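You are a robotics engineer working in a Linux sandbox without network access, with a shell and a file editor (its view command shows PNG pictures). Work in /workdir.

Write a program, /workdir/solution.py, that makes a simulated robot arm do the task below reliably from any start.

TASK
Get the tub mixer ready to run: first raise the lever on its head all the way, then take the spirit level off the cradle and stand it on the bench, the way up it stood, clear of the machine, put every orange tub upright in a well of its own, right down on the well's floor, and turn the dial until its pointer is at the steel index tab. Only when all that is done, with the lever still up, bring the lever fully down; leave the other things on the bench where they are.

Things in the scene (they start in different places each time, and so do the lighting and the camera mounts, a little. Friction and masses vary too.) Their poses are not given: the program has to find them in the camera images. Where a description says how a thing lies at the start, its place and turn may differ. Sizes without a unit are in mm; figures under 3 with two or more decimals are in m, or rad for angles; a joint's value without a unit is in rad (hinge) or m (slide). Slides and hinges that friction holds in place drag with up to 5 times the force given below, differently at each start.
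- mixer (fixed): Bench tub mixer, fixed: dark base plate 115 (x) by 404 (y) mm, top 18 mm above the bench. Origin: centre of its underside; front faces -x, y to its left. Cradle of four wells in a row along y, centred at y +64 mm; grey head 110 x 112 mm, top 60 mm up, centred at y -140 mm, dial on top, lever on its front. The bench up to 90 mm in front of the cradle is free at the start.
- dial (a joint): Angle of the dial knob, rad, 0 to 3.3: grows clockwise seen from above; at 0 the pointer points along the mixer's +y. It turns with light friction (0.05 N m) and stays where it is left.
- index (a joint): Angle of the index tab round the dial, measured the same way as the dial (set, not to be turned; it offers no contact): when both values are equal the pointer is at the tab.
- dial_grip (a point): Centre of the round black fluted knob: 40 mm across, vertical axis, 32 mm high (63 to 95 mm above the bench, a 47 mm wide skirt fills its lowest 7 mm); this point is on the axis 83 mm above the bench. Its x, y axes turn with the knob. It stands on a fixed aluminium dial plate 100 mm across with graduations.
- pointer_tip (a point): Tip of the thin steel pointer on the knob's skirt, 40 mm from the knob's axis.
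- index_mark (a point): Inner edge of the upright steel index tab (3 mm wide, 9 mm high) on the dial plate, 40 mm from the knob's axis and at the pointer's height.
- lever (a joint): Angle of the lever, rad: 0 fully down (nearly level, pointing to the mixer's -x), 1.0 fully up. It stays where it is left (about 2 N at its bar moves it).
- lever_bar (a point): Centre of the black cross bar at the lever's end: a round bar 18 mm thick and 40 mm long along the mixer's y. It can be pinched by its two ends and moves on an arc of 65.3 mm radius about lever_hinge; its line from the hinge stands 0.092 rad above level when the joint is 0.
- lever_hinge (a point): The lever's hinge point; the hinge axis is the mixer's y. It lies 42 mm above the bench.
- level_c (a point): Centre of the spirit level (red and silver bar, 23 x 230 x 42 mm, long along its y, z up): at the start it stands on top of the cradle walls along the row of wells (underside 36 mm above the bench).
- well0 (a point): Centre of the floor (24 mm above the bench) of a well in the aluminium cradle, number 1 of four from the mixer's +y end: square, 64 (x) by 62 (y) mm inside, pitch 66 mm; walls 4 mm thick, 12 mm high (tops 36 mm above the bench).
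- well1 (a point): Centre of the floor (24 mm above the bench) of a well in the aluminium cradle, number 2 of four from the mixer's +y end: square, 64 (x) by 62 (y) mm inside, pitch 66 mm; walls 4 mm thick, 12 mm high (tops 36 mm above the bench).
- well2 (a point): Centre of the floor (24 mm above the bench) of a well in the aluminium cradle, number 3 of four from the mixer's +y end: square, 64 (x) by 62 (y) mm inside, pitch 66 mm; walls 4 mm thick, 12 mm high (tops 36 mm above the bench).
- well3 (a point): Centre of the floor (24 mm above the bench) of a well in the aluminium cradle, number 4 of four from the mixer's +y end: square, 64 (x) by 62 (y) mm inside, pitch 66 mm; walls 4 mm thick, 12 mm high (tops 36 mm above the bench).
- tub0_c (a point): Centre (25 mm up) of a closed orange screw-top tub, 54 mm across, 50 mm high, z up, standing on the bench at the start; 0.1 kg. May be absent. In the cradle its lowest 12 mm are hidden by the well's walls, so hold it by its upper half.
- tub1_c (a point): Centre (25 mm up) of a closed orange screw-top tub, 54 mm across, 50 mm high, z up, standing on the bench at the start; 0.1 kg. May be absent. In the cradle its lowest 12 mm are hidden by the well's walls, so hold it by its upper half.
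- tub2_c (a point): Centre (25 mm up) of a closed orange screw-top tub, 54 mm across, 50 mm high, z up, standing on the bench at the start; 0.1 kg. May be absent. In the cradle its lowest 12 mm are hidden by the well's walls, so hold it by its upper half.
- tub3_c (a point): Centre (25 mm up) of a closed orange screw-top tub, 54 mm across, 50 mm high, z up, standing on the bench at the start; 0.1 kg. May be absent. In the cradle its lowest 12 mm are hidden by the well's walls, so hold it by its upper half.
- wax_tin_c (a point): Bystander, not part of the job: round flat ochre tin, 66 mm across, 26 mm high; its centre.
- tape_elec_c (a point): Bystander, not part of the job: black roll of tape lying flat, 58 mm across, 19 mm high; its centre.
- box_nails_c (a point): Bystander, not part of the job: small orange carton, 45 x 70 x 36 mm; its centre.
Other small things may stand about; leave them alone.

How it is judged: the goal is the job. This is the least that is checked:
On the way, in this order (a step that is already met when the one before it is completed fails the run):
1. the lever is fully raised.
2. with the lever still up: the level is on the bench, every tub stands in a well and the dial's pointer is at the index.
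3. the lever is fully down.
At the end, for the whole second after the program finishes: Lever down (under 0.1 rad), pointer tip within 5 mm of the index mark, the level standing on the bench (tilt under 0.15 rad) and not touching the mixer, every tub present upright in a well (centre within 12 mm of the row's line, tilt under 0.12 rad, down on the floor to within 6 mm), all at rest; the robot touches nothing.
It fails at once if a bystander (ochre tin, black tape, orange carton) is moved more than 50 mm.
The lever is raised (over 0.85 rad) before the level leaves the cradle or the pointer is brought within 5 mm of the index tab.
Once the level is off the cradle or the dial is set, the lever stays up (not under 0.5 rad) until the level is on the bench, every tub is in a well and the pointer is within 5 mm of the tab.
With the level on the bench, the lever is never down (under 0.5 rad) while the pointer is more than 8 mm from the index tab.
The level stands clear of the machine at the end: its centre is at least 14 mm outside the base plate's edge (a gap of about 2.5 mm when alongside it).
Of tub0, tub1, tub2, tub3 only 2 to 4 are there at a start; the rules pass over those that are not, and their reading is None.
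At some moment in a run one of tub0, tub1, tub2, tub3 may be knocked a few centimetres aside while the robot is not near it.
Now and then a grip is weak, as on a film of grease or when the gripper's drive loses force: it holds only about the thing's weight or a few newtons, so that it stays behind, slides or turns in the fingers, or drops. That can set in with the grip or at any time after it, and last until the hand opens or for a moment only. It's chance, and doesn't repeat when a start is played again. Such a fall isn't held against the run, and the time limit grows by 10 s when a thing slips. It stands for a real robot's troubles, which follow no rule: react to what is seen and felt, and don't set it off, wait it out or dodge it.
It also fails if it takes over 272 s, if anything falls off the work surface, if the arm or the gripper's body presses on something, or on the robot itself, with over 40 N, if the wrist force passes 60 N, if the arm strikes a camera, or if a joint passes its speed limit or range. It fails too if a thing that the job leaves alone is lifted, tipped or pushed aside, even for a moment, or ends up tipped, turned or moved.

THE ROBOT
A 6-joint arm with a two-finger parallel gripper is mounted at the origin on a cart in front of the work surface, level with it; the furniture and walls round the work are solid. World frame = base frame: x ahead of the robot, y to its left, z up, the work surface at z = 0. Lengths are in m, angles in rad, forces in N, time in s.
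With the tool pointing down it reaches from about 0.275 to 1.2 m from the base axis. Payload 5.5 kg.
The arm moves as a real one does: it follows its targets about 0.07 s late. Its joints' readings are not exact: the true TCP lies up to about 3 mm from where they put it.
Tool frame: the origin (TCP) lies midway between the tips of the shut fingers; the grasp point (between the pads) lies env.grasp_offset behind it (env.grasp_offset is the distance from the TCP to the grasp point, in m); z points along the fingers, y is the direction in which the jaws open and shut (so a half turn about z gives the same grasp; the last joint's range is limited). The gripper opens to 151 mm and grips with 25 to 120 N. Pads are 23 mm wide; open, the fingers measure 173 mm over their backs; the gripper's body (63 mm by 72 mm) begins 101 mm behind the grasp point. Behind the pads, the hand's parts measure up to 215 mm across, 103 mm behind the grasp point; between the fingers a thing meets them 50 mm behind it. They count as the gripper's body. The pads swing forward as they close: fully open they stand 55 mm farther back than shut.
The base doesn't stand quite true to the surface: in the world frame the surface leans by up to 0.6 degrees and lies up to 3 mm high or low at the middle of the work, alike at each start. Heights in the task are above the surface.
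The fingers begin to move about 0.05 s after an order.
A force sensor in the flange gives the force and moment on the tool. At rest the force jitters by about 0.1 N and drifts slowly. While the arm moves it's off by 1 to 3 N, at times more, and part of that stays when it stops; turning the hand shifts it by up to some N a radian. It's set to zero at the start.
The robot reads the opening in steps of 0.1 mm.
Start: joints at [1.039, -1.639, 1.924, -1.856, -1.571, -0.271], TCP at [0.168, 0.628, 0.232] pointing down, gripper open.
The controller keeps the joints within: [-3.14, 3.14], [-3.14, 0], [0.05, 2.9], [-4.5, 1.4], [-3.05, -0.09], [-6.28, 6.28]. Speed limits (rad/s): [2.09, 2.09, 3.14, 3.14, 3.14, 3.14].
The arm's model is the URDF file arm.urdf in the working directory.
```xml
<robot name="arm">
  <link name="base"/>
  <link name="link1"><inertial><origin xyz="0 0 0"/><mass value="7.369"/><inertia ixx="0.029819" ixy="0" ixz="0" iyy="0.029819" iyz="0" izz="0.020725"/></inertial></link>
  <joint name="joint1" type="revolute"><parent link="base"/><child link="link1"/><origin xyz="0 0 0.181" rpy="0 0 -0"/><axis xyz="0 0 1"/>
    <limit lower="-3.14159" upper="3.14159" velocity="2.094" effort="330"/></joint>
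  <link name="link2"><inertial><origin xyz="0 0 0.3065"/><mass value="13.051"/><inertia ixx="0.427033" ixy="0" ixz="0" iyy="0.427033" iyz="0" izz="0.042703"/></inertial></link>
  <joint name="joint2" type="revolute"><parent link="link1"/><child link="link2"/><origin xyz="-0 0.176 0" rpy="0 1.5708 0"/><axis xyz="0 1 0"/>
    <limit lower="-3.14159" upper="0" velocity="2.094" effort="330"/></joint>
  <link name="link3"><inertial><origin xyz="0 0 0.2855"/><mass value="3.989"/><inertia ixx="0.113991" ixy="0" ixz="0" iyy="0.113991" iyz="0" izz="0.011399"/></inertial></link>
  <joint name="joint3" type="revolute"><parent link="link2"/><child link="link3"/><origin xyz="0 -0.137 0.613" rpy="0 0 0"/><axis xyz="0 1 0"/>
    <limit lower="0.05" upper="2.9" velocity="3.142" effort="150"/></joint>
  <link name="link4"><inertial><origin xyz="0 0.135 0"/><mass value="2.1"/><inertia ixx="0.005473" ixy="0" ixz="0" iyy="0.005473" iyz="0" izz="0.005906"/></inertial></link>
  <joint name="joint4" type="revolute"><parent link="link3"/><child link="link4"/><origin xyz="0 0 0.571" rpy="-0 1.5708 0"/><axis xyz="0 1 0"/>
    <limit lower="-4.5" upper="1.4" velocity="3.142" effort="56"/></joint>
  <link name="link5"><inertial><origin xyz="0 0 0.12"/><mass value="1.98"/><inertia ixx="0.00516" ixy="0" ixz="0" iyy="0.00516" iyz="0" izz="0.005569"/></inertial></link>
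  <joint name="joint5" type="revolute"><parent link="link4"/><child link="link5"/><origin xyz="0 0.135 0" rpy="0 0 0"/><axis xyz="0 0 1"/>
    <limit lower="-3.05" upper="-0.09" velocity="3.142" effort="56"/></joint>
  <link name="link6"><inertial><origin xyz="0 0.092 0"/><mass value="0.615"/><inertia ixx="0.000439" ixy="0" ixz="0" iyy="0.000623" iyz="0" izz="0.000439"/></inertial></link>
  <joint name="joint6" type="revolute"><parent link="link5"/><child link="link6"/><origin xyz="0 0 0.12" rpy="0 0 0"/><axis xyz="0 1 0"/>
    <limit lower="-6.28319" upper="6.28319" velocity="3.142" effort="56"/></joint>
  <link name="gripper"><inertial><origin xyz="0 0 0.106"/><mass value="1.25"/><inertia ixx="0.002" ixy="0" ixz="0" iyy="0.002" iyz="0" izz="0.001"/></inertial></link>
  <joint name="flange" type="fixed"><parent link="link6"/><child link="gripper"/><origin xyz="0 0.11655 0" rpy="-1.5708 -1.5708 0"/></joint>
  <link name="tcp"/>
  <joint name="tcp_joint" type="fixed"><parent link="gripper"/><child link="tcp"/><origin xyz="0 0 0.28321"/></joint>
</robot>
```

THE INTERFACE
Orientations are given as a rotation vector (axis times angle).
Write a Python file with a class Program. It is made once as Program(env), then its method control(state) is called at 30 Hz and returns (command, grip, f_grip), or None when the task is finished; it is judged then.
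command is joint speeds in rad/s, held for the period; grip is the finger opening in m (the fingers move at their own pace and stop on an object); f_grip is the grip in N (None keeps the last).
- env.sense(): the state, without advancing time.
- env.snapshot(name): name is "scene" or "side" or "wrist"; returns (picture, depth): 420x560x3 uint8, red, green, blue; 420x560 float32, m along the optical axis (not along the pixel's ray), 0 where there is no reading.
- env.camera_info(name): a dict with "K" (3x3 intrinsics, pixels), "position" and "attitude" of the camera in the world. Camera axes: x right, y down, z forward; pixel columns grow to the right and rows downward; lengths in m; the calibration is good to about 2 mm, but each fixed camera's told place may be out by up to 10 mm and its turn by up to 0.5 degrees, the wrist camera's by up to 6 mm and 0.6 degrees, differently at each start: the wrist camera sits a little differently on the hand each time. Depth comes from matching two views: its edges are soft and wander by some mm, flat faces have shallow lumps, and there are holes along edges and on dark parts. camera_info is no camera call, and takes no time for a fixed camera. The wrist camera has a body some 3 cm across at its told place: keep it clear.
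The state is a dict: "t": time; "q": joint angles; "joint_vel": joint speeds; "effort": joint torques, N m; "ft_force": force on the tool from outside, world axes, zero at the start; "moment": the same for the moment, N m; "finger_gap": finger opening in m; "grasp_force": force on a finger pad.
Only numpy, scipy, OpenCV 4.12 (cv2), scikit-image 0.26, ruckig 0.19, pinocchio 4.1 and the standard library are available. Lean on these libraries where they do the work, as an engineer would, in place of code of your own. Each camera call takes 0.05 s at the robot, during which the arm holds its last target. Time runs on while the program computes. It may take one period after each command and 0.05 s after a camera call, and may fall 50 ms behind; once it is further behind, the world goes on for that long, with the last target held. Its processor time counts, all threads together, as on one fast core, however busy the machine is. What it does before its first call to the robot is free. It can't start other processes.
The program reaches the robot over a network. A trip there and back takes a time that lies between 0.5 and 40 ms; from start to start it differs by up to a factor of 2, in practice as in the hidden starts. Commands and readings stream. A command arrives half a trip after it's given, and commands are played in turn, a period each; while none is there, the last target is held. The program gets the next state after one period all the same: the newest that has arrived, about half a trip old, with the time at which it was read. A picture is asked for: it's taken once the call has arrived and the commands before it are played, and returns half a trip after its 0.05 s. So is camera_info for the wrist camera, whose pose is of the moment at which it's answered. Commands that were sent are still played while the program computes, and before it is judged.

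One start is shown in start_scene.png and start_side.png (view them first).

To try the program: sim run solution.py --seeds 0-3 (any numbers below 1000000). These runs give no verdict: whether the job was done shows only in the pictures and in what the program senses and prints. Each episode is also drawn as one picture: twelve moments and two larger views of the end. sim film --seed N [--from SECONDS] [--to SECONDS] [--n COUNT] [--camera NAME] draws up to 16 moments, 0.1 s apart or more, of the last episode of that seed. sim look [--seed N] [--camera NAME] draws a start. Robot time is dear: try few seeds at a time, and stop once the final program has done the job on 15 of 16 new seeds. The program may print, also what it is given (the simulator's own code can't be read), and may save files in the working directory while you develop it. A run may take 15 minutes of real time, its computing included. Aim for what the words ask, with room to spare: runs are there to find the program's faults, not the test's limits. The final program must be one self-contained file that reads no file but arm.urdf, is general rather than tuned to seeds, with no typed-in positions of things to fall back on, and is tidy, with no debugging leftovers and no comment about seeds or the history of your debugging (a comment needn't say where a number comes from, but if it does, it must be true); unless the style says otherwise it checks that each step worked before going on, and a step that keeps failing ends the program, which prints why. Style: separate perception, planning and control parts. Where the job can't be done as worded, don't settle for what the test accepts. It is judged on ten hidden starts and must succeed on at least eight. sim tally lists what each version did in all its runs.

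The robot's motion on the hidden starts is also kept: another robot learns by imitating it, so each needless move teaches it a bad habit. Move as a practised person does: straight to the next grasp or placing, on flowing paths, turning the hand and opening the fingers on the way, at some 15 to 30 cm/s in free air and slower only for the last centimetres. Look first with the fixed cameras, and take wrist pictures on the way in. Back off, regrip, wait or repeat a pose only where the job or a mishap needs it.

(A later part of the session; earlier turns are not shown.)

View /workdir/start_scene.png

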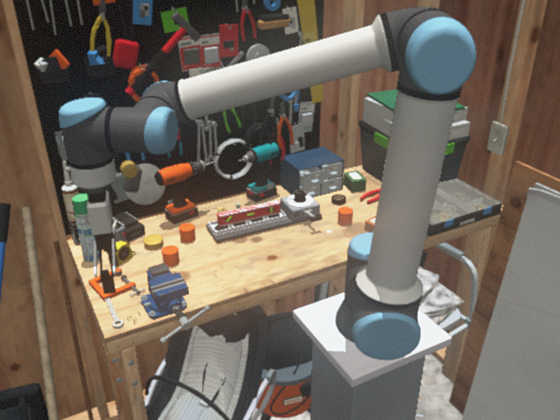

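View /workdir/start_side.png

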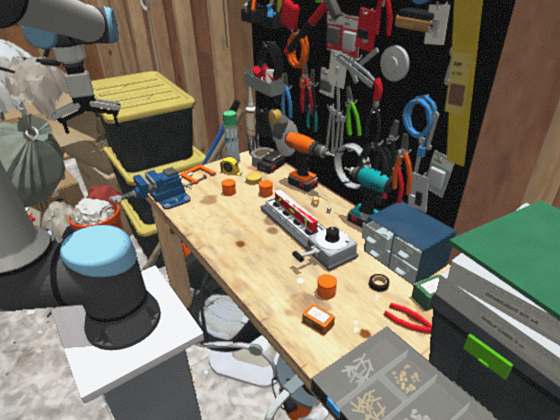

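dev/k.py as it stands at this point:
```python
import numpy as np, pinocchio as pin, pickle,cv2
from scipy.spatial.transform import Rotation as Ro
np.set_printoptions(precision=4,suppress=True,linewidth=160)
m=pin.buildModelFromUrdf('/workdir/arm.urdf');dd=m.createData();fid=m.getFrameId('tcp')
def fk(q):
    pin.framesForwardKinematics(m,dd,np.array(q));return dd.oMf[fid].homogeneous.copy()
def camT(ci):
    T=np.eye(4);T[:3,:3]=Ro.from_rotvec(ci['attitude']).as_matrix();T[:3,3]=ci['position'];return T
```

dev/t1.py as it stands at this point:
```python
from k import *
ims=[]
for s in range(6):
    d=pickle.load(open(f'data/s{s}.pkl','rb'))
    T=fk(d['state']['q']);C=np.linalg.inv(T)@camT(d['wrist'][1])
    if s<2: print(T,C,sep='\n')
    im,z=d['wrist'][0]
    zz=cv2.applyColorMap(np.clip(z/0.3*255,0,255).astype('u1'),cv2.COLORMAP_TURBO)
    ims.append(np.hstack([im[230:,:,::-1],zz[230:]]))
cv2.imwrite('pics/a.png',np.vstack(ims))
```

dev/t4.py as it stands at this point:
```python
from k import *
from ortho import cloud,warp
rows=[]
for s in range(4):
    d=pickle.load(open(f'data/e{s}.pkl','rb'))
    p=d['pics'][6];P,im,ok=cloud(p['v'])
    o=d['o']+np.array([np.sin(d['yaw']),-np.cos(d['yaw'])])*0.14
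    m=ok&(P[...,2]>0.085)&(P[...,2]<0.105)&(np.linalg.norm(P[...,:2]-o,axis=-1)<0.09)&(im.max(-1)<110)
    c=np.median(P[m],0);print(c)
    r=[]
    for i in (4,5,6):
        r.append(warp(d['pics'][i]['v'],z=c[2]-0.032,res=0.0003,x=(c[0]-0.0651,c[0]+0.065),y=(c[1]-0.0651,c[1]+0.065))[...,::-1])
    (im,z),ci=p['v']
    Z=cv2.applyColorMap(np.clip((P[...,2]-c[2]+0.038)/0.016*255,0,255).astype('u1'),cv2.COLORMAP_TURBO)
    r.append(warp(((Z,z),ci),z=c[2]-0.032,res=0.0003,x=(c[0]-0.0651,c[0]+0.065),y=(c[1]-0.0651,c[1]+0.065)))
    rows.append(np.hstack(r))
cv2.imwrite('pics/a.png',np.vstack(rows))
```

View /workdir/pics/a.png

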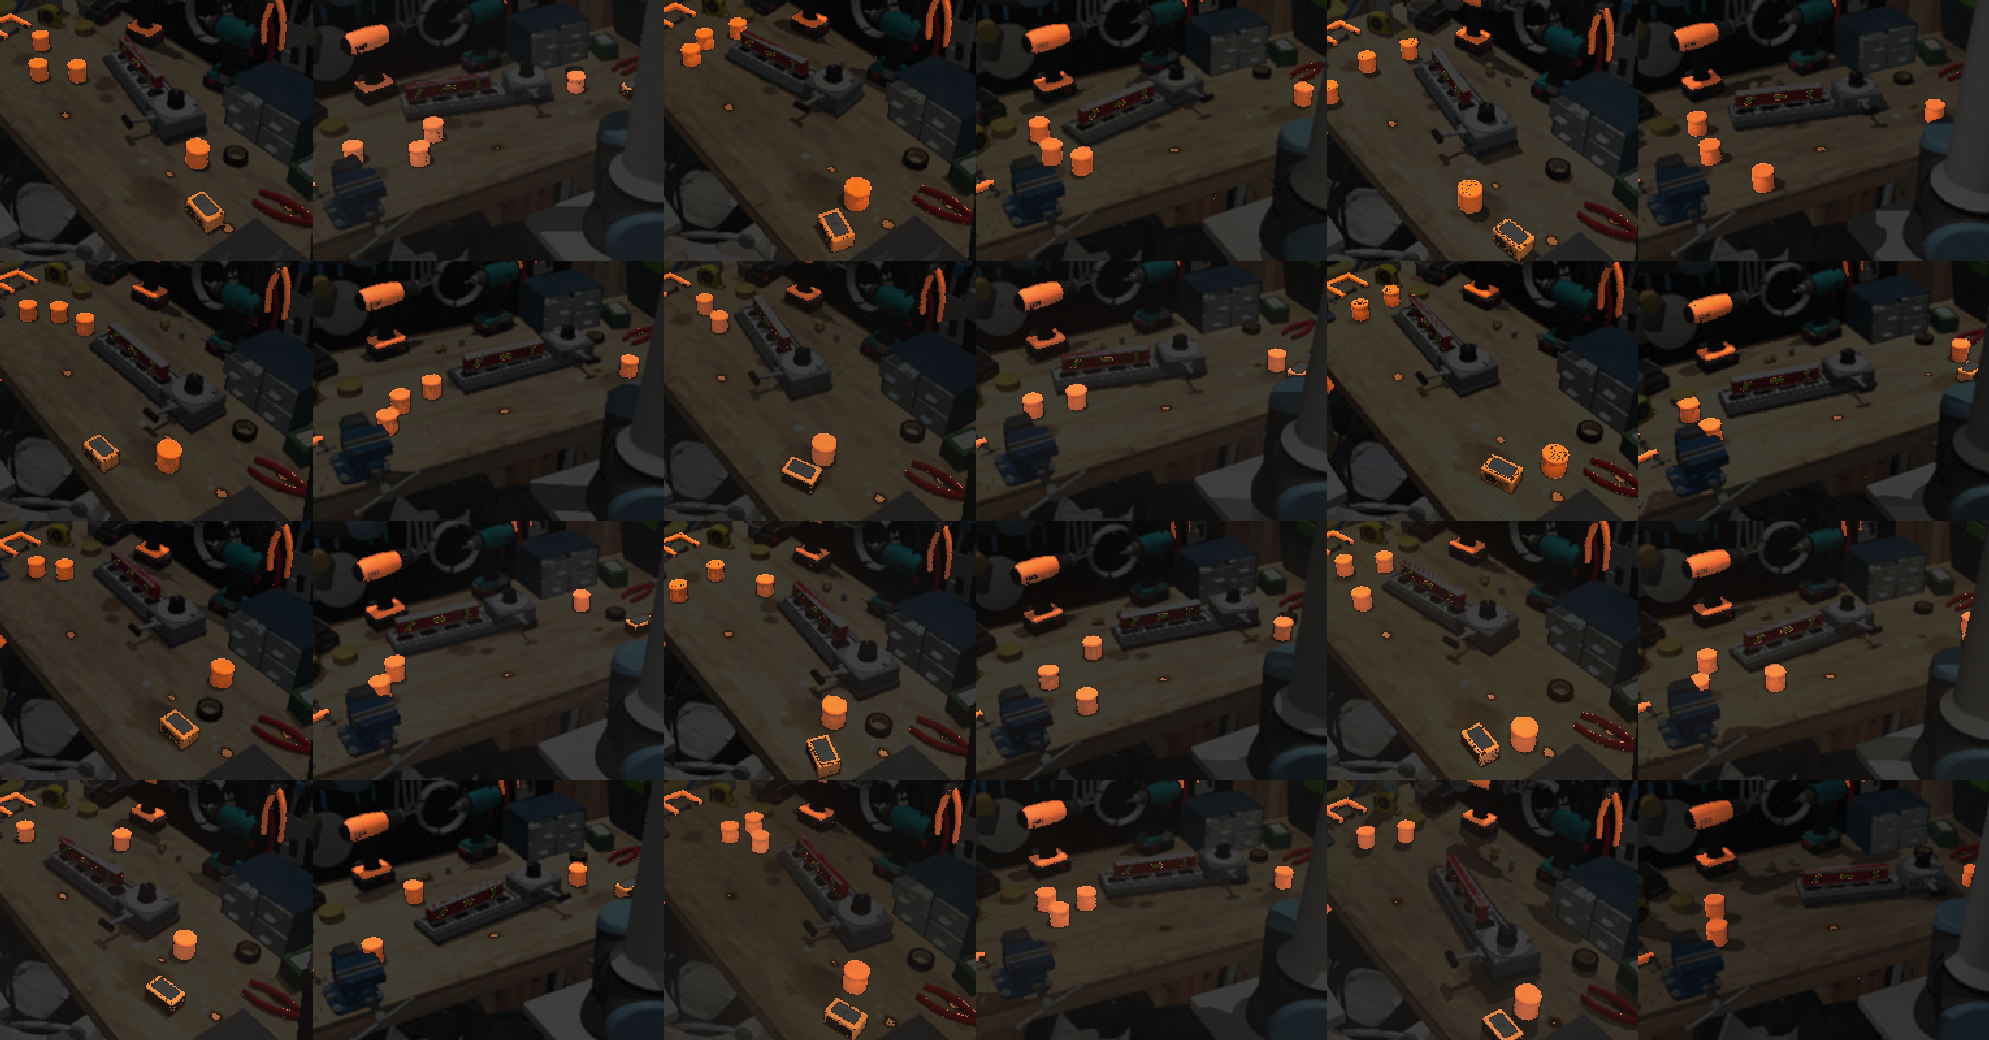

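```bash
cd /workdir; mkdir -p src; cat > src/1_head.py <<'E'
"""Gets the tub mixer ready to run.

The lever is raised, the spirit level is stood on the bench, the tubs go into the wells, the dial is
turned to its tab and the lever is brought down.

Parts: perception (pictures -> poses), planning (poses -> paths), control (paths -> joint speeds), and
the job that strings them together. Positions are world x, y and the height above the bench. A hand
pose is [x, y, height, yaw, pitch]: yaw is the heading of the tool's x axis (the camera's side), and
pitch turns the hand about its jaw axis, away from pointing straight down.
"""
from dataclasses import dataclass, field

import cv2
import numpy as np
import pinocchio as pin
from scipy.ndimage import uniform_filter1d
from scipy.optimize import least_squares
from scipy.spatial.transform import Rotation

cv2.setNumThreads(1)

DT = 1 / 30
UP = np.array([0.0, 0.0, 1.0])

# The mixer, in its own frame.
BASE_HALF, BASE_TOP = (0.0575, 0.202), 0.018
CRADLE_Y, CRADLE_HALF, WALL_TOP = 0.064, (0.036, 0.134), 0.036
WELL_PITCH, WELL_FLOOR = 0.066, 0.024
WELL_Y = CRADLE_Y + WELL_PITCH * np.array([1.5, 0.5, -0.5, -1.5])
HEAD_Y, HEAD_HALF, PLATE_TOP = -0.140, (0.055, 0.056), 0.063
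KNOB_RADIUS, KNOB_TOP = 0.020, 0.095
HINGE_X, HINGE_Z = -0.0605, 0.042
LEVER_RADIUS, LEVER_RISE, LEVER_TRAVEL = 0.0653, 0.092, 1.0
BAR_RADIUS, BAR_LENGTH = 0.009, 0.040

# The loose things.
LEVEL_WIDTH, LEVEL_LENGTH, LEVEL_HEIGHT = 0.023, 0.230, 0.042
TUB_RADIUS, TUB_HEIGHT = 0.027, 0.050

# The hand.
FINGER_LINK = 0.080                 # radius on which the pads swing
CALIBRATION_GAP = 0.070
LINK_FACES = np.array([[0.0200, -0.0410, -0.1150],      # centres of the outer links' faces at that
                       [0.0200, 0.0410, -0.1150]])      # opening, in the tool frame


class Mishap(Exception):
    """A step went wrong in a way that a fresh look and another try may put right."""


class Failure(Exception):
    """The job cannot go on."""


def wrap(angle):
    return (angle + np.pi) % (2 * np.pi) - np.pi


def heading(angle):
    return np.array([np.cos(angle), np.sin(angle)])


def transform(matrix, points):
    return points @ matrix[:3, :3].T + matrix[:3, 3]


def rigid(position, rotvec):
    matrix = np.eye(4)
    matrix[:3, :3], matrix[:3, 3] = pin.exp3(np.asarray(rotvec, float)), position
    return matrix


def hand_rotation(yaw, pitch=0.0):
    c, s, cp, sp = np.cos(yaw), np.sin(yaw), np.cos(pitch), np.sin(pitch)
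    return np.array([[c * cp, s, c * sp], [s * cp, -c, s * sp], [sp, 0.0, -cp]])


def pad_retreat(gap):
    """How far the finger tips stand behind the TCP at an opening."""
    return FINGER_LINK - np.sqrt(FINGER_LINK ** 2 - (gap / 2) ** 2)


def bar_centre(angle):
    """The lever's bar in the mixer's frame."""
    angle = np.asarray(angle) + LEVER_RISE
    return np.stack([HINGE_X - LEVER_RADIUS * np.cos(angle), np.full(angle.shape, HEAD_Y),
                     HINGE_Z + LEVER_RADIUS * np.sin(angle)], -1)


@dataclass
class Frame:
    """A place and a turn on the bench."""
    x: float
    y: float
    yaw: float

    @property
    def xy(self):
        return np.array([self.x, self.y])

    def _axes(self):
        c, s = np.cos(self.yaw), np.sin(self.yaw)
        return np.array([[c, s], [-s, c]])

    def local(self, points):
        out = np.array(points, float)
        out[..., :2] = (out[..., :2] - self.xy) @ self._axes().T
        return out

    def world(self, points):
        out = np.array(points, float)
        out[..., :2] = out[..., :2] @ self._axes() + self.xy
        return out


@dataclass(eq=False)
class Tub:
    centre: np.ndarray
    axis: np.ndarray = field(default_factory=UP.copy)

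    @property
    def tilt(self):
        return np.arccos(np.clip(self.axis[2], -1, 1))


@dataclass
class Level:
    frame: Frame        # its y axis runs along the bar
    top: float
    tilt: float = 0.0
    on_edge: bool = True


def mixer_height(x, y, margin=0.0):
    """Height of the mixer, without its lever, over points given in its frame."""
    def inside(centre_y, half):
        return (abs(x) < half[0] + margin) & (abs(y - centre_y) < half[1] + margin)
    knob = np.hypot(x, y - HEAD_Y) < KNOB_RADIUS + margin
    return np.select([knob, inside(HEAD_Y, HEAD_HALF), inside(CRADLE_Y, CRADLE_HALF), inside(0, BASE_HALF)],
                     [KNOB_TOP, PLATE_TOP, WALL_TOP, BASE_TOP], 0.0)


E
cat > src/2_perception.py <<'E'
# ======================================================================================== perception

class Grid:
    """Square cells over the part of the world that the arm works in."""
    CELL = 0.005
    ORIGIN = np.array([0.1, -0.8])
    SHAPE = (220, 320)
    CENTRES = ORIGIN + (np.moveaxis(np.indices(SHAPE), 0, -1) + 0.5) * CELL

    @classmethod
    def cells(cls, points):
        index = ((points[..., :2] - cls.ORIGIN) / cls.CELL).astype(int)
        return np.clip(index[..., 0], 0, cls.SHAPE[0] - 1), np.clip(index[..., 1], 0, cls.SHAPE[1] - 1)


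class View:
    """One picture as a point per pixel. `place` turns these into world x, y and height above the bench."""

    def __init__(self, rgb, depth, intrinsics, tool=None, gap=0.0):
        self.rgb, self.depth, self.K, self.tool, self.gap = rgb, depth, intrinsics, tool, gap
        rows, cols = depth.shape
        u = ((np.arange(cols) - intrinsics[0, 2]) / intrinsics[0, 0]).astype(np.float32)
        v = ((np.arange(rows) - intrinsics[1, 2]) / intrinsics[1, 1]).astype(np.float32)
        self.raw = cv2.merge([depth * u, depth * v[:, None], depth])
        box = np.ones((3, 3), np.uint8)
        filled = np.where(depth > 0, depth, cv2.dilate(depth, box))
        self.solid = (depth > 0) & (cv2.morphologyEx(filled, cv2.MORPH_GRADIENT, box) < 0.02 * depth)
        self.orange = cv2.inRange(cv2.cvtColor(rgb, cv2.COLOR_RGB2HSV), (4, 150, 45), (16, 255, 255)) > 0
        self.pose = self.points = self.scene = None

    def place(self, camera, bench, mount=None):
        """`bench` holds a, b, c of the surface z = a x + b y + c; `mount` is the camera in the tool frame."""
        level = np.eye(4)
        level[2] = -bench[0], -bench[1], 1, -bench[2]
        self.pose = level @ camera
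        self.points = cv2.transform(self.raw, self.pose[:3])
        self.scene = self.solid
        if mount is not None:
            near = cv2.inRange(cv2.transform(self.raw, mount[:3]), (-0.04, -0.125, -0.3), (0.04, 0.125, 0.002))
            hand = (near > 0) & ~self.orange
            self.scene = self.solid & ~hand
        return self

    def within(self, centre, half, low=-0.02, high=0.3):
        """Pixels whose points lie in an upright box."""
        return cv2.inRange(self.points, (float(centre[0] - half), float(centre[1] - half), low),
                           (float(centre[0] + half), float(centre[1] + half), high)) > 0

    def project(self, points):
        """Pixel columns and rows of points, and their depths."""
        p = transform(np.linalg.inv(self.pose), np.asarray(points, float))
        return (p @ self.K.T)[..., :2] / p[..., 2:], p[..., 2]

    def on_plane(self, cols, rows, height):
        """Where the rays of pixels meet a level plane."""
        rays = np.stack([cols, rows, np.ones_like(cols)], -1) @ (self.pose[:3, :3] @ np.linalg.inv(self.K)).T
        return self.pose[:3, 3] + rays * ((height - self.pose[2, 3]) / rays[..., 2:])


def fit_plane(points, bands):
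    """a, b, c of the plane z = a x + b y + c through the bulk of the points, and the points on it."""
    design = np.c_[points[:, :2], np.ones(len(points))]
    plane = np.array([0, 0, np.median(points[:, 2])])
    for band in bands:
        on = abs(points[:, 2] - design @ plane) < band
        plane = np.linalg.lstsq(design[on], points[on, 2], rcond=None)[0]
    return plane, points[on]


def bench_points(view, band):
    points = view.points[::5, ::5][view.scene[::5, ::5]].astype(float)
    return points[(abs(points[:, 2]) < band) & (points[:, 0] > 0.25)]


def clusters(points, cell, least):
    """Splits points into groups that hang together seen from above, the largest first."""
    if len(points) < least:
        return []
    index = ((points[:, :2] - points[:, :2].min(0)) / cell).astype(int)
    image = np.zeros(index.max(0) + 1, np.uint8)
    image[index[:, 0], index[:, 1]] = 1
    labels = cv2.connectedComponents(image)[1][index[:, 0], index[:, 1]]
    sizes = np.bincount(labels)
    return [points[labels == k] for k in np.argsort(-sizes) if sizes[k] >= least]


def enclosing_circle(xy):
    origin = xy.mean(0)
    centre, radius = cv2.minEnclosingCircle(((xy - origin) * 1000).astype(np.float32))
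    return origin + np.array(centre) / 1000, radius / 1000


def spot_mixer(views):
    """Rough place of the mixer, with the level on it, from its relief in the fixed cameras."""
    bands = [(-0.02, 0.009), (0.013, 0.042), (0.042, 0.105), (0.115, 0.4)]
    seen = np.zeros((len(bands),) + Grid.SHAPE, np.float32)
    for view in views:
        points = view.points[view.depth > 0]
        for layer, (low, high) in zip(seen, bands):
            layer[Grid.cells(points[(points[:, 2] > low) & (points[:, 2] < high)])] = 1
    reach = 48
    offsets = (np.moveaxis(np.indices((2 * reach + 1,) * 2), 0, -1) - reach) * Grid.CELL
    stack = cv2.merge(list(seen))
    best = (-np.inf, None)
    for yaw in np.arange(-0.8, 0.81, 0.08):
        x, y = np.moveaxis(Frame(0, 0, yaw).local(offsets), -1, 0)
        height = mixer_height(x, y)
        body, rim = height > 0, (height == 0) & (mixer_height(x, y, 0.03) > 0)
        high = (height > 0.05) | ((abs(x) < 0.018) & (abs(y - CRADLE_Y) < LEVEL_LENGTH / 2))
        scores = [0.3 * rim - 1.0 * body, 1.0 * (body & ~high) - 0.5 * rim, 3.0 * high - 1.0 * (body | rim),
                  -2.0 * (body | rim)]
        match = cv2.matchTemplate(stack, cv2.merge([s.astype(np.float32) for s in scores]), cv2.TM_CCORR)
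        cell = np.unravel_index(match.argmax(), match.shape)
        if match[cell] > best[0]:
            best = match[cell], Frame(*Grid.CENTRES[cell[0] + reach, cell[1] + reach], yaw)
    return best[1]


def spot_tubs(view, ignore=None):
    """Rough places of tubs in a fixed camera: the only orange things that are solid and that wide."""
    mask = cv2.medianBlur(view.orange.astype(np.uint8), 3)
    depth = cv2.medianBlur(view.depth, 5)
    width = cv2.distanceTransform(mask, cv2.DIST_L2, 5) * depth / view.K[0, 0]
    heights = cv2.medianBlur(np.ascontiguousarray(view.points[..., 2]), 5)
    width[(heights < 0.005) | (heights > 0.13) | (view.points[..., 0] < 0.25)] = 0
    if ignore is not None:
        width[ignore] = 0
    found = []
    while width.max() > 0.021:
        row, col = np.unravel_index(width.argmax(), width.shape)
        cv2.circle(width, (int(col), int(row)), int(0.04 * view.K[0, 0] / depth[row, col]), 0, -1)
        centre = view.on_plane(float(col), float(row), max(TUB_HEIGHT / 2, heights[row, col] - 0.025))
        found.append(centre)
    return found


def find_knob(view, guess, reach):
    points = view.points[view.within(guess, reach + KNOB_RADIUS, KNOB_TOP - 0.005, KNOB_TOP + 0.005) & view.scene]
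    for group in clusters(points, 0.003, 150):
        centre, radius = enclosing_circle(group[:, :2].astype(float))
        if abs(radius - KNOB_RADIUS) < 0.004:
            return centre
    return None


def fit_mixer(view, guess, rough):
    """The mixer's frame from the tops of the cradle walls and the knob, with the span of y that was seen."""
    knob = find_knob(view, guess.world([0, HEAD_Y]), 0.05 if rough else 0.01)
    if rough and knob is None:
        return None
    points = view.points[view.within(guess.xy, 0.26, WALL_TOP - 0.006, WALL_TOP + 0.004) & view.solid & ~view.orange]
    local = guess.local(points)
    slack = 0.04 if rough else 0.005
    points = points[(abs(local[:, 0]) < CRADLE_HALF[0] + slack) & (abs(local[:, 1] - CRADLE_Y) < CRADLE_HALF[1] + slack)]
    if len(points) < 150:
        return None
    points = points[::len(points) // 1000 + 1, :2]

    def off_wall(frame):
        x, y = frame.local(points).T
        along = y - CRADLE_Y
        side = abs(x) - (CRADLE_HALF[0] - 0.002)
        cross = along - np.clip(np.round(along / WELL_PITCH), -2, 2) * WELL_PITCH
        return np.where((abs(side) < abs(cross)) | (side > 0.003), side, cross)

    def residuals(p):
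        frame = Frame(*p)
        if knob is None:
            return off_wall(frame)
        return np.r_[off_wall(frame), np.tile(frame.world([0, HEAD_Y]) - knob, 60)]

    if rough:
        turned = [Frame(*(knob - Frame(0, 0, yaw).world([0, HEAD_Y])), yaw)
                  for yaw in guess.yaw + np.arange(-0.2, 0.2, 0.008)]
        guess = min(turned, key=lambda frame: np.minimum(abs(off_wall(frame)), 0.004).sum())
    frame = Frame(*least_squares(residuals, [guess.x, guess.y, guess.yaw], loss="cauchy", f_scale=0.002,
                                 x_scale=[1, 1, 8], ftol=1e-4, max_nfev=12).x)
    good = abs(off_wall(frame)) < 0.003
    if good.mean() < 0.6:
        return None
    span = np.percentile(frame.local(points[good])[:, 1], [10, 90])
    return frame, (span[0] if knob is None else HEAD_Y, span[1])


def find_links(view, mount):
    """Centres of the two outer finger links' faces, in the camera frame."""
    seen = view.raw[view.solid & (view.depth < 0.2)].astype(float)
    tool = transform(mount, seen)
    on_hand = (abs(tool[:, 0]) < 0.035) & (abs(tool[:, 1]) < 0.09)
    seen, tool = seen[on_hand], tool[on_hand]
    face = tool[:, 0] > np.percentile(tool[:, 0], 97) - 0.004
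    plane, _ = fit_plane(tool[face][:, [1, 2, 0]], [0.002, 0.0015, 0.001])
    face = abs(tool[:, 0] - tool[:, 1:] @ plane[:2] - plane[2]) < 0.0015
    left = tool[:, 1] < tool[face, 1].mean()
    # A pixel covers an area of the face that grows with the cube of its depth.
    return np.array([np.average(seen[side], 0, seen[side, 2] ** 3) for side in (face & left, face & ~left)])


class Calibration:
    """Joint estimate of how the wrist camera sits, how the bench lies and where the mixer stands."""
    SPREAD = np.array([0.004] * 3 + [0.006] * 3 + [0.01] * 3 + [1.0] * 3)

    def __init__(self, told_mount, mixer):
        self.told_mount = told_mount
        self.prior = np.r_[np.zeros(9), mixer.x, mixer.y, mixer.yaw]
        self.links = None
        self.bench_marks, self.mixer_marks = [], []
        self._adopt(self.prior)

    def _split(self, p):
        return self.told_mount @ rigid(p[:3], p[3:6]), p[6:9], Frame(*p[9:])

    def _adopt(self, p):
        self.estimate = p
        self.mount, self.bench, self.mixer = self._split(p)

    def place(self, view):
        return view.place(view.tool @ self.mount, self.bench, self.mount)

    def add_links(self, view):
        links = find_links(view, self.told_mount)
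        if np.abs(transform(self.told_mount, links) - LINK_FACES).max() < 0.012:
            self.links = links

    def add_bench(self, view):
        points = bench_points(view, 0.014)
        if len(points) < 300:
            return
        plane, points = fit_plane(points, [0.006, 0.003, 0.002])
        spread, axes = np.linalg.eigh(np.cov(points[:, :2].T))
        steps = (axes * np.sqrt(2 * spread)).T
        xy = points[:, :2].mean(0) + np.r_[steps, -steps]
        marks = np.c_[xy, xy @ plane[:2] + plane[2]]
        self.bench_marks.append((view.tool, transform(np.linalg.inv(view.pose), marks)))

    def add_mixer(self, view, frame, span):
        local = np.array([[0, y, WALL_TOP] for y in span])
        self.mixer_marks.append((view.tool, transform(np.linalg.inv(view.pose), frame.world(local)), local))

    def solve(self):
        def residuals(p):
            mount, bench, mixer = self._split(p)
            out = [(p - self.prior) / self.SPREAD]
            if self.links is not None:
                out.append((transform(mount, self.links) - LINK_FACES).ravel() / 0.0005)
            for tool, marks in self.bench_marks:
                world = transform(tool @ mount, marks)
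                out.append((world[:, 2] - world[:, :2] @ bench[:2] - bench[2]) / 0.0007)
            for tool, marks, local in self.mixer_marks:
                out.append((transform(tool @ mount, marks) - mixer.world(local))[:, :2].ravel() / 0.0008)
            return np.concatenate(out)
        self._adopt(least_squares(residuals, self.estimate, method="lm", ftol=1e-3).x)


def read_lever(view, mixer):
    """The lever's angle, or None if its bar is out of sight."""
    near = view.within(mixer.world(bar_centre(0.5)), 0.06, 0.03, 0.125) & view.solid
    local = mixer.local(view.points[near])
    aside = abs(local[:, 1] - HEAD_Y)
    radius = np.hypot(local[:, 0] - HINGE_X, local[:, 2] - HINGE_Z)
    on_bar = (aside > 0.007) & (aside < 0.016) & (abs(radius - LEVER_RADIUS) < 0.012) & (local[:, 0] < -0.07)
    local = local[on_bar]
    if len(local) < 30:
        return None
    angles = np.arange(-0.1, LEVER_TRAVEL + 0.1, 0.005)
    centres = bar_centre(angles)
    miss = abs(np.hypot(local[:, 0] - centres[:, :1], local[:, 2] - centres[:, 2:]) - BAR_RADIUS)
    return angles[np.minimum(miss, 0.003).sum(1).argmin()]


def dial_angle(mixer, direction):
    """A direction on the bench as a dial reading: clockwise from the mixer's +y."""
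    return (mixer.yaw + np.pi / 2 - np.arctan2(direction[1], direction[0]) + 1.5) % (2 * np.pi) - 1.5


def read_index(view, mixer):
    """Dial reading of the index tab, the only thing that stands up from the rim of the plate."""
    knob = find_knob(view, mixer.world([0, HEAD_Y]), 0.01)
    if knob is None:
        return None
    points = view.points[view.within(knob, 0.055, PLATE_TOP - 0.005, PLATE_TOP + 0.015) & (view.depth > 0)].astype(float)
    points[:, :2] -= knob
    radius = np.hypot(points[:, 0], points[:, 1])
    plate, _ = fit_plane(points[(radius > 0.028) & (radius < 0.047)], [0.002, 0.0015])
    rise = points[:, 2] - points[:, :2] @ plate[:2] - plate[2]
    tab = (radius > 0.041) & (radius < 0.053) & (rise > 0.0025)
    if tab.sum() < 8:
        return None
    angles, weights = dial_angle(mixer, points[tab].T), rise[tab] ** 2
    close = abs(angles[:, None] - angles) < 0.1
    peak = close[(close @ weights).argmax()]
    return np.average(angles[peak], weights=weights[peak])


def read_pointer(view, mixer):
    """Dial reading of the pointer, from the white line that runs toward it on top of the knob."""
    knob = mixer.world([0, HEAD_Y, KNOB_TOP])
    (col, row), depth = view.project(knob)
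    half = int(1.3 * KNOB_RADIUS * view.K[0, 0] / depth)
    rows, cols = np.mgrid[int(row) - half:int(row) + half, int(col) - half:int(col) + half]
    if min(rows.min(), cols.min()) < 0 or rows.max() >= view.depth.shape[0] or cols.max() >= view.depth.shape[1]:
        return None
    offsets = (view.on_plane(cols, rows, KNOB_TOP) - knob)[..., :2]
    grey = np.log(view.rgb[rows, cols].mean(-1, dtype=np.float32) + 10)
    ridge = cv2.morphologyEx(grey, cv2.MORPH_TOPHAT, np.ones((half // 3 | 1,) * 2, np.uint8))
    ridge[np.linalg.norm(offsets, axis=-1) > 0.016] = 0
    count, labels, stats, _ = cv2.connectedComponentsWithStats((ridge > 0.4 * ridge.max()).astype(np.uint8))
    if count < 2:
        return None
    line = labels == 1 + stats[1:, cv2.CC_STAT_AREA].argmax()
    if line.sum() < 10:
        return None
    spread, axes = np.linalg.eigh(np.cov(offsets[line].T, aweights=ridge[line]))
    if spread[1] < 6 * spread[0] or spread[1] < 0.003 ** 2:
        return None
    return dial_angle(mixer, axes[:, 1] * np.sign(axes[:, 1] @ offsets[line].mean(0)))


def find_level(view, mixer, guess):
    """The level near a guessed frame: the longest thing there that is not the mixer."""
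    tool = cv2.transform(view.raw, (np.linalg.inv(view.tool) @ view.pose)[:3])
    fingers = (abs(tool[..., 0]) < 0.03) & (tool[..., 2] < 0.006) & ((abs(tool[..., 1]) > view.gap / 2 - 0.003)
                                                                     | (tool[..., 2] < -0.045))
    near = view.within(guess.xy, 0.17, 0.012, 0.13) & view.solid & ~view.orange & ~fingers
    points = view.points[::2, ::2][near[::2, ::2]].astype(float)
    x, y, z = mixer.local(points).T
    keep = (z > mixer_height(x, y, 0.005) + 0.012) & (y > HEAD_Y + HEAD_HALF[1]) & (abs(guess.local(points)[:, 0]) < 0.07)
    for group in clusters(points[keep], 0.005, 150):
        plane, top = fit_plane(group, [0.03, 0.008, 0.004, 0.002, 0.002])
        middle = top[:, :2].mean(0)
        along = np.linalg.eigh(np.cov(top[:, :2].T))[1][:, 1]
        frame = Frame(*middle, guess.yaw + wrap(2 * (np.arctan2(-along[0], along[1]) - guess.yaw)) / 2)
        (left, first), (right, last) = np.percentile(frame.local(top)[:, :2], [0.5, 99.5], axis=0)
        if last - first < 0.08:
            continue
        # Where an end is out of sight, the guess says where the middle is, as far as the visible part allows.
        play = max(LEVEL_LENGTH - 0.01 - (last - first), 0) / 2
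        shift = np.clip(frame.local(guess.xy)[1], (first + last) / 2 - play, (first + last) / 2 + play)
        centre = frame.world([(left + right) / 2, shift])
        return Level(Frame(*centre, frame.yaw), centre @ plane[:2] + plane[2], np.arctan(np.hypot(*plane[:2])),
                     right - left < (LEVEL_WIDTH + LEVEL_HEIGHT) / 2 - 0.003)
    return None


def tub_distance(points, centre, axis):
    """Signed distance of points from the surface of a tub, and their heights along its axis."""
    offsets = points - centre
    along = offsets @ axis
    side = np.sqrt(np.maximum((offsets ** 2).sum(1) - along ** 2, 0)) - TUB_RADIUS
    end = abs(along) - TUB_HEIGHT / 2
    return np.hypot(np.maximum(side, 0), np.maximum(end, 0)) + np.minimum(np.maximum(side, end), 0), along


def fit_end_face(points):
    """The tub whose upper end face makes up the top of these points, if they show one."""
    upper = points[points[:, 2] > np.percentile(points[:, 2], 90) - 0.012]
    plane, _ = fit_plane(upper, [0.012, 0.004, 0.002, 0.0015])
    face = points[abs(points[:, 2] - points[:, :2] @ plane[:2] - plane[2]) < 0.002]
    if len(face) < max(50, 0.75 * len(upper)):
        return None
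    axis = np.r_[-plane[:2], 1] / np.hypot(np.hypot(*plane[:2]), 1)
    basis = Rotation.align_vectors([axis], [UP])[0].as_matrix()
    flat = face @ basis
    centre, radius = enclosing_circle(flat[:, :2])
    area = cv2.contourArea(cv2.convexHull(flat[:, :2].astype(np.float32) * 1000)) / 1e6
    if not 0.022 < radius < 0.0295 or area < 0.62 * np.pi * radius ** 2:
        return None
    return Tub(basis @ np.r_[centre, flat[:, 2].mean() - TUB_HEIGHT / 2], axis)


def fit_cylinder(points, camera):
    """A tub at any tilt that fits the points, or None."""
    points = points[::len(points) // 250 + 1]
    sight = points.mean(0) - camera
    start = points.mean(0) + 0.02 * sight / np.linalg.norm(sight)

    def axis(p):
        return np.r_[np.sin(p[3]) * heading(p[4]), np.cos(p[3])]

    turns = [(0.7, a) for a in np.arange(4) * np.pi / 2] + [(np.pi / 2, a) for a in np.arange(4) * np.pi / 4]
    best = min((least_squares(lambda p: tub_distance(points, p[:3], axis(p))[0], np.r_[start, turn], loss="soft_l1",
                              f_scale=0.001, x_scale=[1, 1, 1, 40, 40], ftol=1e-3, max_nfev=15) for turn in turns),
               key=lambda fit: fit.cost)
    if np.mean(abs(best.fun) < 0.002) < 0.85:
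        return None
    direction = axis(best.x)
    return Tub(best.x[:3], direction * np.sign(direction[2]))


def find_tubs(view, near, reach, any_tilt=False):
    """Tubs that the wrist camera sees round a place, the nearest first."""
    mask = view.within(near, reach + TUB_RADIUS, 0.015, 0.25) & view.orange & view.solid
    tubs = []
    for group in clusters(view.points[::2, ::2][mask[::2, ::2]].astype(float), 0.003, 80):
        if np.ptp(group, axis=0).max() > 0.085 or group[:, 2].max() < TUB_HEIGHT - 0.006:
            continue
        tub = fit_end_face(group)
        if tub is None and any_tilt:
            tub = fit_cylinder(group, view.pose[:3, 3])
        if tub is not None and tub.centre[2] > TUB_HEIGHT / 2 - 0.005:
            tubs.append(tub)
    return sorted(tubs, key=lambda tub: np.linalg.norm(tub.centre[:2] - near[:2]))


E
cat > dev/t8.py <<'E'
import sys,time;sys.path.insert(0,'dev')
from k import fk,camT,pickle
exec(open('src/1_head.py').read()+open('src/2_perception.py').read())
def fixed(v):
    (im,d),ci=v;V=View(im,d,ci['K']).place(camT(ci),np.zeros(3))
    pl,_=fit_plane(bench_points(V,0.035),[0.02,0.01,0.006,0.005]);return V.place(camT(ci),pl)
if __name__=='__main__':
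  for s in range(12):
    d=pickle.load(open(f'data/s{s}.pkl','rb'));t=time.process_time()
    vs=[fixed(d[n]) for n in('side','scene')];t1=time.process_time()
    m=spot_mixer(vs);t2=time.process_time()
    print(s,np.r_[m.x,m.y,m.yaw],round(t1-t,3),round(t2-t1,3))
    for v in vs: print('   ',np.array(sorted(spot_tubs(v),key=lambda c:c[1])).round(3).tolist())
  for s in range(4):
    d=pickle.load(open(f'data/e{s}.pkl','rb'));P=d['pics']
    m=spot_mixer([fixed(p['v']) for p in P[:2]])
    W=lambda p:View(*p['v'][0],p['v'][1]['K'],fk(p['st']['q']),p['st']['finger_gap'])
    told=np.linalg.inv(fk(P[2]['st']['q']))@camT(P[2]['v'][1])
    C=Calibration(told,m);print('seed',s,m)
    C.add_bench(C.place(W(P[2])))
    for i in (4,3,5,6,7,8):
        t=time.process_time();v=C.place(W(P[i]));C.add_bench(v);C.solve();C.place(v)
        f=fit_mixer(v,C.mixer,not C.mixer_marks)
        if f: C.add_mixer(v,*f)
        C.solve();C.place(v);t=time.process_time()-t
        l=find_level(v,C.mixer,Frame(*C.mixer.world([0,CRADLE_Y]),C.mixer.yaw))
        print(i,round(t,3),f and np.r_[f[0].x,f[0].y,f[0].yaw],read_lever(v,C.mixer),read_index(v,C.mixer),read_pointer(v,C.mixer),l and (C.mixer.local(l.frame.xy),round(l.top,4),round(l.tilt,3),l.on_edge))
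        print('      ',[(t.centre,round(t.tilt,3)) for t in find_tubs(v,C.mixer.xy,0.6)])
    print(C.estimate)
    for i in (3,4,5,6,7,8):
        v=C.place(W(P[i]));f=fit_mixer(v,C.mixer,False);print(transform(C.mount,find_links(v,told)).ravel(),f and C.mixer.local(f[0].world([[0,f[1][0]],[0,f[1][1]]])).ravel()-[0,f[1][0],0,f[1][1]])
E
OMP_NUM_THREADS=1 OPENBLAS_NUM_THREADS=1 python dev/t8.py
```

```text
0 [ 0.6275  0.0325 -0.24  ] 0.029 0.213
    [[0.559, -0.221, 0.025], [0.517, 0.203, 0.025], [0.452, 0.303, 0.025], [0.538, 0.438, 0.025]]
    [[0.525, -0.228, 0.025], [0.533, 0.196, 0.025], [0.422, 0.279, 0.025]]
1 [0.6175 0.0925 0.24  ] 0.021 0.21
    [[0.468, -0.328, 0.026], [0.445, 0.332, 0.025], [0.632, 0.38, 0.025], [0.516, 0.383, 0.025]]
    [[0.482, -0.333, 0.025], [0.422, 0.331, 0.025], [0.595, 0.378, 0.025], [0.49, 0.384, 0.025]]
2 [ 0.5975  0.0525 -0.24  ] 0.014 0.214
    [[0.418, -0.219, 0.025], [0.342, 0.302, 0.025], [0.623, 0.342, 0.025], [0.485, 0.347, 0.025]]
    [[0.412, -0.234, 0.025], [0.341, 0.285, 0.025], [0.606, 0.351, 0.025], [0.494, 0.359, 0.025]]
3 [ 0.5825 -0.0475 -0.    ] 0.01 0.218
    [[0.445, -0.281, 0.025], [0.564, 0.242, 0.025], [0.516, 0.305, 0.025], [0.45, 0.364, 0.025]]
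    [[0.45, -0.295, 0.025], [0.543, 0.234, 0.025], [0.536, 0.322, 0.025], [0.475, 0.376, 0.025]]
4 [ 0.5975  0.1025 -0.24  ] 0.012 0.207
    [[0.453, -0.255, 0.028], [0.509, 0.27, 0.025], [0.524, 0.378, 0.025]]
    [[0.443, -0.253, 0.025], [0.536, 0.283, 0.025], [0.533, 0.395, 0.025]]
5 [ 0.5625  0.1275 -0.08  ] 0.009 0.206
    [[0.517, -0.346, 0.026], [0.455, 0.385, 0.025], [0.581, 0.433, 0.025]]
    [[0.54, -0.361, 0.025], [0.568, 0.421, 0.025]]
6 [ 0.6625  0.1025 -0.08  ] 0.01 0.215
    [[0.618, -0.241, 0.025], [0.551, 0.35, 0.025], [0.492, 0.418, 0.025]]
    [[0.596, -0.227, 0.025], [0.533, 0.352, 0.025], [0.503, 0.4, 0.025]]
7 [ 0.5975 -0.0775 -0.16  ] 0.01 0.216
    [[0.45, -0.271, 0.026], [0.581, 0.196, 0.025], [0.366, 0.301, 0.025], [0.505, 0.344, 0.025]]
    [[0.447, -0.299, 0.025], [0.565, 0.208, 0.025], [0.36, 0.309, 0.025], [0.498, 0.351, 0.025]]
8 [0.5975 0.0675 0.08  ] 0.01 0.216
    [[0.461, -0.363, 0.025], [0.428, 0.224, 0.025], [0.582, 0.364, 0.025], [0.477, 0.418, 0.025]]
    [[0.425, 0.231, 0.025], [0.589, 0.349, 0.025]]
9 [0.5125 0.0525 0.16  ] 0.011 0.215
    [[0.536, -0.216, 0.025], [0.669, 0.227, 0.025], [0.444, 0.395, 0.025]]
    [[0.516, -0.219, 0.025], [0.639, 0.211, 0.025]]
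10 [ 0.6175 -0.0275 -0.16  ] 0.013 0.224
    [[0.47, -0.291, 0.025], [0.58, 0.241, 0.025], [0.533, 0.327, 0.025], [0.616, 0.335, 0.025]]
    [[0.46, -0.287, 0.025], [0.572, 0.238, 0.025], [0.632, 0.325, 0.025], [0.53, 0.326, 0.025]]
11 [ 0.5325 -0.0825 -0.24  ] 0.011 0.227
    [[0.461, -0.34, 0.025], [0.601, 0.362, 0.025], [0.469, 0.366, 0.025]]
    [[0.59, 0.336, 0.025], [0.487, 0.365, 0.025]]
seed 0 Frame(x=np.float64(0.6325), y=np.float64(0.03249999999999997), yaw=np.float64(-0.24000000000000032))
4 0.033 [ 0.6311  0.0298 -0.2374] 0.03000000000000011 2.1910108486714086 0.5067603351740191 (array([0.0055, 0.0751]), np.float64(0.0781), np.float64(0.005), np.True_)
       [(array([0.5207, 0.2058, 0.0251]), np.float64(0.015)), (array([ 0.5491, -0.234 ,  0.0251]), np.float64(0.006)), (array([0.4409, 0.2766, 0.0251]), np.float64(0.021))]
3 0.028 [ 0.6316  0.0299 -0.2388] 0.025000000000000105 None None (array([0.0049, 0.0757]), np.float64(0.0783), np.float64(0.004), np.True_)
       [(array([0.5208, 0.2057, 0.025 ]), np.float64(0.011)), (array([0.5254, 0.411 , 0.0252]), np.float64(0.009))]
5 0.033 [ 0.6308  0.0295 -0.2408] 0.035000000000000114 2.1496527013245834 0.5124786642528281 (array([0.0055, 0.0641]), np.float64(0.0781), np.float64(0.006), np.True_)
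       [(array([0.5204, 0.2053, 0.0251]), np.float64(0.024)), (array([ 0.5488, -0.2341,  0.025 ]), np.float64(0.008))]
6 0.031 [ 0.632   0.0297 -0.2409] 0.03000000000000011 2.178198135158477 0.5178234783406293 (array([0.0062, 0.0641]), np.float64(0.0784), np.float64(0.01), np.True_)
       [(array([0.5214, 0.2058, 0.0253]), np.float64(0.016)), (array([ 0.5492, -0.2336,  0.0254]), np.float64(0.007)), (array([0.443 , 0.277 , 0.0253]), np.float64(0.028))]
7 0.037 [ 0.6354  0.0281 -0.2424] 0.05000000000000013 None None (array([0.0052, 0.0759]), np.float64(0.0786), np.float64(0.005), np.True_)
       [(array([0.5243, 0.208 , 0.0256]), np.float64(0.002)), (array([0.4448, 0.2779, 0.0257]), np.float64(0.022))]
8 0.035 [ 0.6347  0.0312 -0.2406] None None None (array([0.0052, 0.0746]), np.float64(0.0786), np.float64(0.007), np.True_)
       [(array([0.5242, 0.2063, 0.0248]), np.float64(0.007)), (array([0.4443, 0.2782, 0.0246]), np.float64(0.017))]
[-0.0026 -0.0033 -0.0002  0.0018  0.0061  0.0033 -0.0068 -0.0028  0.0059  0.6346  0.0312 -0.2399]
[ 0.0205 -0.041  -0.112   0.0205  0.0414 -0.112 ] [0.0001 0.0001 0.     0.0001]
[ 0.0205 -0.0407 -0.1129  0.0205  0.0411 -0.1129] [-0.0001  0.0001 -0.0004  0.0001]
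[ 0.0205 -0.0407 -0.1129  0.0205  0.0414 -0.1123] [-0.0004 -0.0003 -0.0004 -0.0003]
[ 0.0205 -0.0409 -0.1123  0.0205  0.0416 -0.1123] [0.0005 0.0003 0.0005 0.0003]
[ 0.0205 -0.0408 -0.1131  0.0205  0.0412 -0.1124] [-0.0002  0.      0.0003  0.    ]
[ 0.0205 -0.0407 -0.1131  0.0205  0.0413 -0.1128] [-0.0001 -0.      0.0001 -0.    ]
seed 1 Frame(x=np.float64(0.6174999999999999), y=np.float64(0.09749999999999992), yaw=np.float64(0.23999999999999955))
4 0.028 [0.6091 0.1038 0.2284] 0.03000000000000011 2.740603592874617 0.5761515657662022 (array([-0.0008,  0.062 ]), np.float64(0.0779), np.float64(0.007), np.True_)
       [(array([0.4302, 0.3244, 0.0248]), np.float64(0.002))]
3 0.043 [0.6094 0.1043 0.2277] 0.03000000000000011 None None (array([-0.0006,  0.0626]), np.float64(0.078), np.float64(0.002), np.True_)
       [(array([0.6098, 0.3683, 0.0249]), np.float64(0.004)), (array([0.43  , 0.3248, 0.0248]), np.float64(0.012)), (array([0.4996, 0.3744, 0.0247]), np.float64(0.016))]
5 0.032 [0.6088 0.1036 0.2271] 0.03000000000000011 2.7338117308987018 None (array([-0.0009,  0.0582]), np.float64(0.0779), np.float64(0.001), np.True_)
       []
6 0.032 [0.6107 0.1041 0.226 ] 0.03000000000000011 2.7783367015115816 0.5738621446216188 (array([-0.0001,  0.0587]), np.float64(0.0782), np.float64(0.013), np.True_)
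       [(array([ 0.4603, -0.3226,  0.0251]), np.float64(0.017))]
7 0.033 [0.6076 0.0982 0.2275] None None None (array([-0.0005,  0.063 ]), np.float64(0.0781), np.float64(0.005), np.True_)
       [(array([0.4321, 0.3198, 0.0252]), np.float64(0.009))]
8 0.032 [0.6124 0.0999 0.2248] None None None (array([-0.0005,  0.0611]), np.float64(0.0782), np.float64(0.005), np.True_)
       []
[ 0.004  -0.0018  0.0004  0.0034  0.0006  0.0014 -0.007  -0.0025  0.006   0.6117  0.0999  0.2267]
[ 0.0201 -0.0408 -0.1122  0.0202  0.0416 -0.1109] [-0.0001  0.0003 -0.0001  0.0003]
[ 0.0201 -0.0402 -0.1128  0.0202  0.0408 -0.1125] [-0.0003 -0.0001 -0.0004 -0.0001]
[ 0.0201 -0.0402 -0.1131  0.0202  0.0414 -0.1112] [-0.0007 -0.0001 -0.0009 -0.0001]
[ 0.0201 -0.0409 -0.1114  0.0202  0.0411 -0.1118] [ 0.001  -0.0001  0.0006 -0.0001]
[ 0.0201 -0.0406 -0.1116  0.0202  0.0412 -0.1114] [0.0001 0.0003 0.0001 0.0003]
[ 0.0201 -0.0404 -0.1124  0.0202  0.0413 -0.1111] [ 0.0001 -0.0001  0.0006 -0.0001]
seed 2 Frame(x=np.float64(0.5975), y=np.float64(0.05249999999999999), yaw=np.float64(-0.24000000000000032))
4 0.027 [ 0.5878  0.0437 -0.2066] None 2.5041618239085577 0.8019136814609036 (array([0.0027, 0.0639]), np.float64(0.0779), np.float64(0.012), np.True_)
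       []
3 0.027 [ 0.5867  0.044  -0.2085] 0.04000000000000012 2.4837813736658054 0.8253013642394422 (array([0.002 , 0.0639]), np.float64(0.0779), np.float64(0.002), np.True_)
       [(array([0.4815, 0.3455, 0.0247]), np.float64(0.006)), (array([0.3268, 0.2757, 0.0244]), np.float64(0.013))]
5 0.028 [ 0.5876  0.0433 -0.2006] 0.04500000000000012 2.49737613741434 0.806151796886776 None
       []
6 0.028 [ 0.5883  0.0432 -0.2023] 0.035000000000000114 None 3.9798588408945728 (array([0.0032, 0.0639]), np.float64(0.0726), np.float64(0.566), np.True_)
       []
7 0.033 [ 0.5918  0.0421 -0.2002] 0.05000000000000013 None -0.9963262674094009 (array([0.0025, 0.0639]), np.float64(0.0781), np.float64(0.005), np.True_)
       [(array([ 0.4027, -0.2367,  0.0256]), np.float64(0.011))]
8 0.034 [ 0.591   0.0457 -0.2023] 0.04500000000000012 2.506940446401846 0.8064772577439339 (array([0.0012, 0.064 ]), np.float64(0.078), np.float64(0.005), np.True_)
       []
[-0.0006 -0.0041 -0.0007  0.0009 -0.0038 -0.007  -0.0074 -0.0029  0.0041  0.5907  0.0451 -0.201 ]
[ 0.0199 -0.041  -0.1102  0.0199  0.0411 -0.1107] [-0.0008  0.0002 -0.0001  0.0002]
[ 0.0199 -0.0408 -0.1106  0.0199  0.0417 -0.1097] [-0.0001  0.0001 -0.      0.0001]
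[ 0.0199 -0.0408 -0.1108  0.0199  0.0417 -0.1096] [ 0.0005 -0.0003  0.0002 -0.0003]
[ 0.0199 -0.041  -0.1103  0.0199  0.041  -0.1111] [ 0.0002 -0.0005  0.0004 -0.0005]
[ 0.0199 -0.0411 -0.11    0.0199  0.041  -0.1108] [-0.0002  0.0002 -0.0004  0.0002]
[ 0.0199 -0.0404 -0.1115  0.0199  0.0415 -0.1096] [0.0001 0.0003 0.0003 0.0003]
seed 3 Frame(x=np.float64(0.5825), y=np.float64(-0.04749999999999999), yaw=np.float64(-4.440892098500626e-16))
4 0.029 [ 0.5771 -0.0473  0.0426] 0.035000000000000114 2.5453667867739824 0.7452992804583394 (array([-0.0033,  0.0618]), np.float64(0.078), np.float64(0.003), np.True_)
       [(array([ 0.4315, -0.2878,  0.025 ]), np.float64(0.01))]
3 0.026 [ 0.5769 -0.0467  0.0414] 0.03000000000000011 None None (array([-0.0033,  0.0622]), np.float64(0.0779), np.float64(0.006), np.True_)
       [(array([0.5494, 0.2252, 0.0248]), np.float64(0.008)), (array([0.5183, 0.3192, 0.0249]), np.float64(0.016)), (array([0.4496, 0.3763, 0.0248]), np.float64(0.003))]
5 0.029 [ 0.5768 -0.0474  0.0424] 0.035000000000000114 None None (array([-0.0035,  0.059 ]), np.float64(0.0781), np.float64(0.002), np.True_)
       [(array([ 0.4318, -0.2875,  0.025 ]), np.float64(0.009))]
6 0.03 [ 0.5784 -0.0475  0.0411] 0.03000000000000011 2.549183293289692 0.7546623649956024 (array([-0.0027,  0.0588]), np.float64(0.0784), np.float64(0.011), np.True_)
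       []
7 0.03 [ 0.5765 -0.0454  0.0437] None None None (array([-0.0034,  0.0634]), np.float64(0.0783), np.float64(0.005), np.True_)
       []
8 0.032 [ 0.5766 -0.047   0.0424] None None None (array([-0.0033,  0.0612]), np.float64(0.0783), np.float64(0.004), np.True_)
       []
[-0.0006  0.0006  0.0014  0.0034  0.0029  0.0001 -0.0072 -0.0023  0.0068  0.5762 -0.0469  0.0426]
[ 0.0202 -0.0406 -0.1135  0.0203  0.0404 -0.1141] [-0.0003  0.0003 -0.0002  0.0003]
[ 0.0202 -0.0413 -0.1117  0.0203  0.0406 -0.1141] [-0.0001  0.0001 -0.0003  0.0001]
[ 0.0202 -0.0403 -0.1143  0.0203  0.0413 -0.1128] [-0.0005 -0.0002 -0.0005 -0.0002]
[ 0.0203 -0.0406 -0.1135  0.0203  0.0411 -0.1128] [ 0.0007 -0.0004  0.0007 -0.0004]
[ 0.0203 -0.0407 -0.1133  0.0203  0.0411 -0.1134] [0.0001 0.0002 0.     0.0002]
[ 0.0202 -0.0404 -0.114   0.0203  0.0408 -0.1137] [ 0.0001 -0.0001  0.0002 -0.0001]
```

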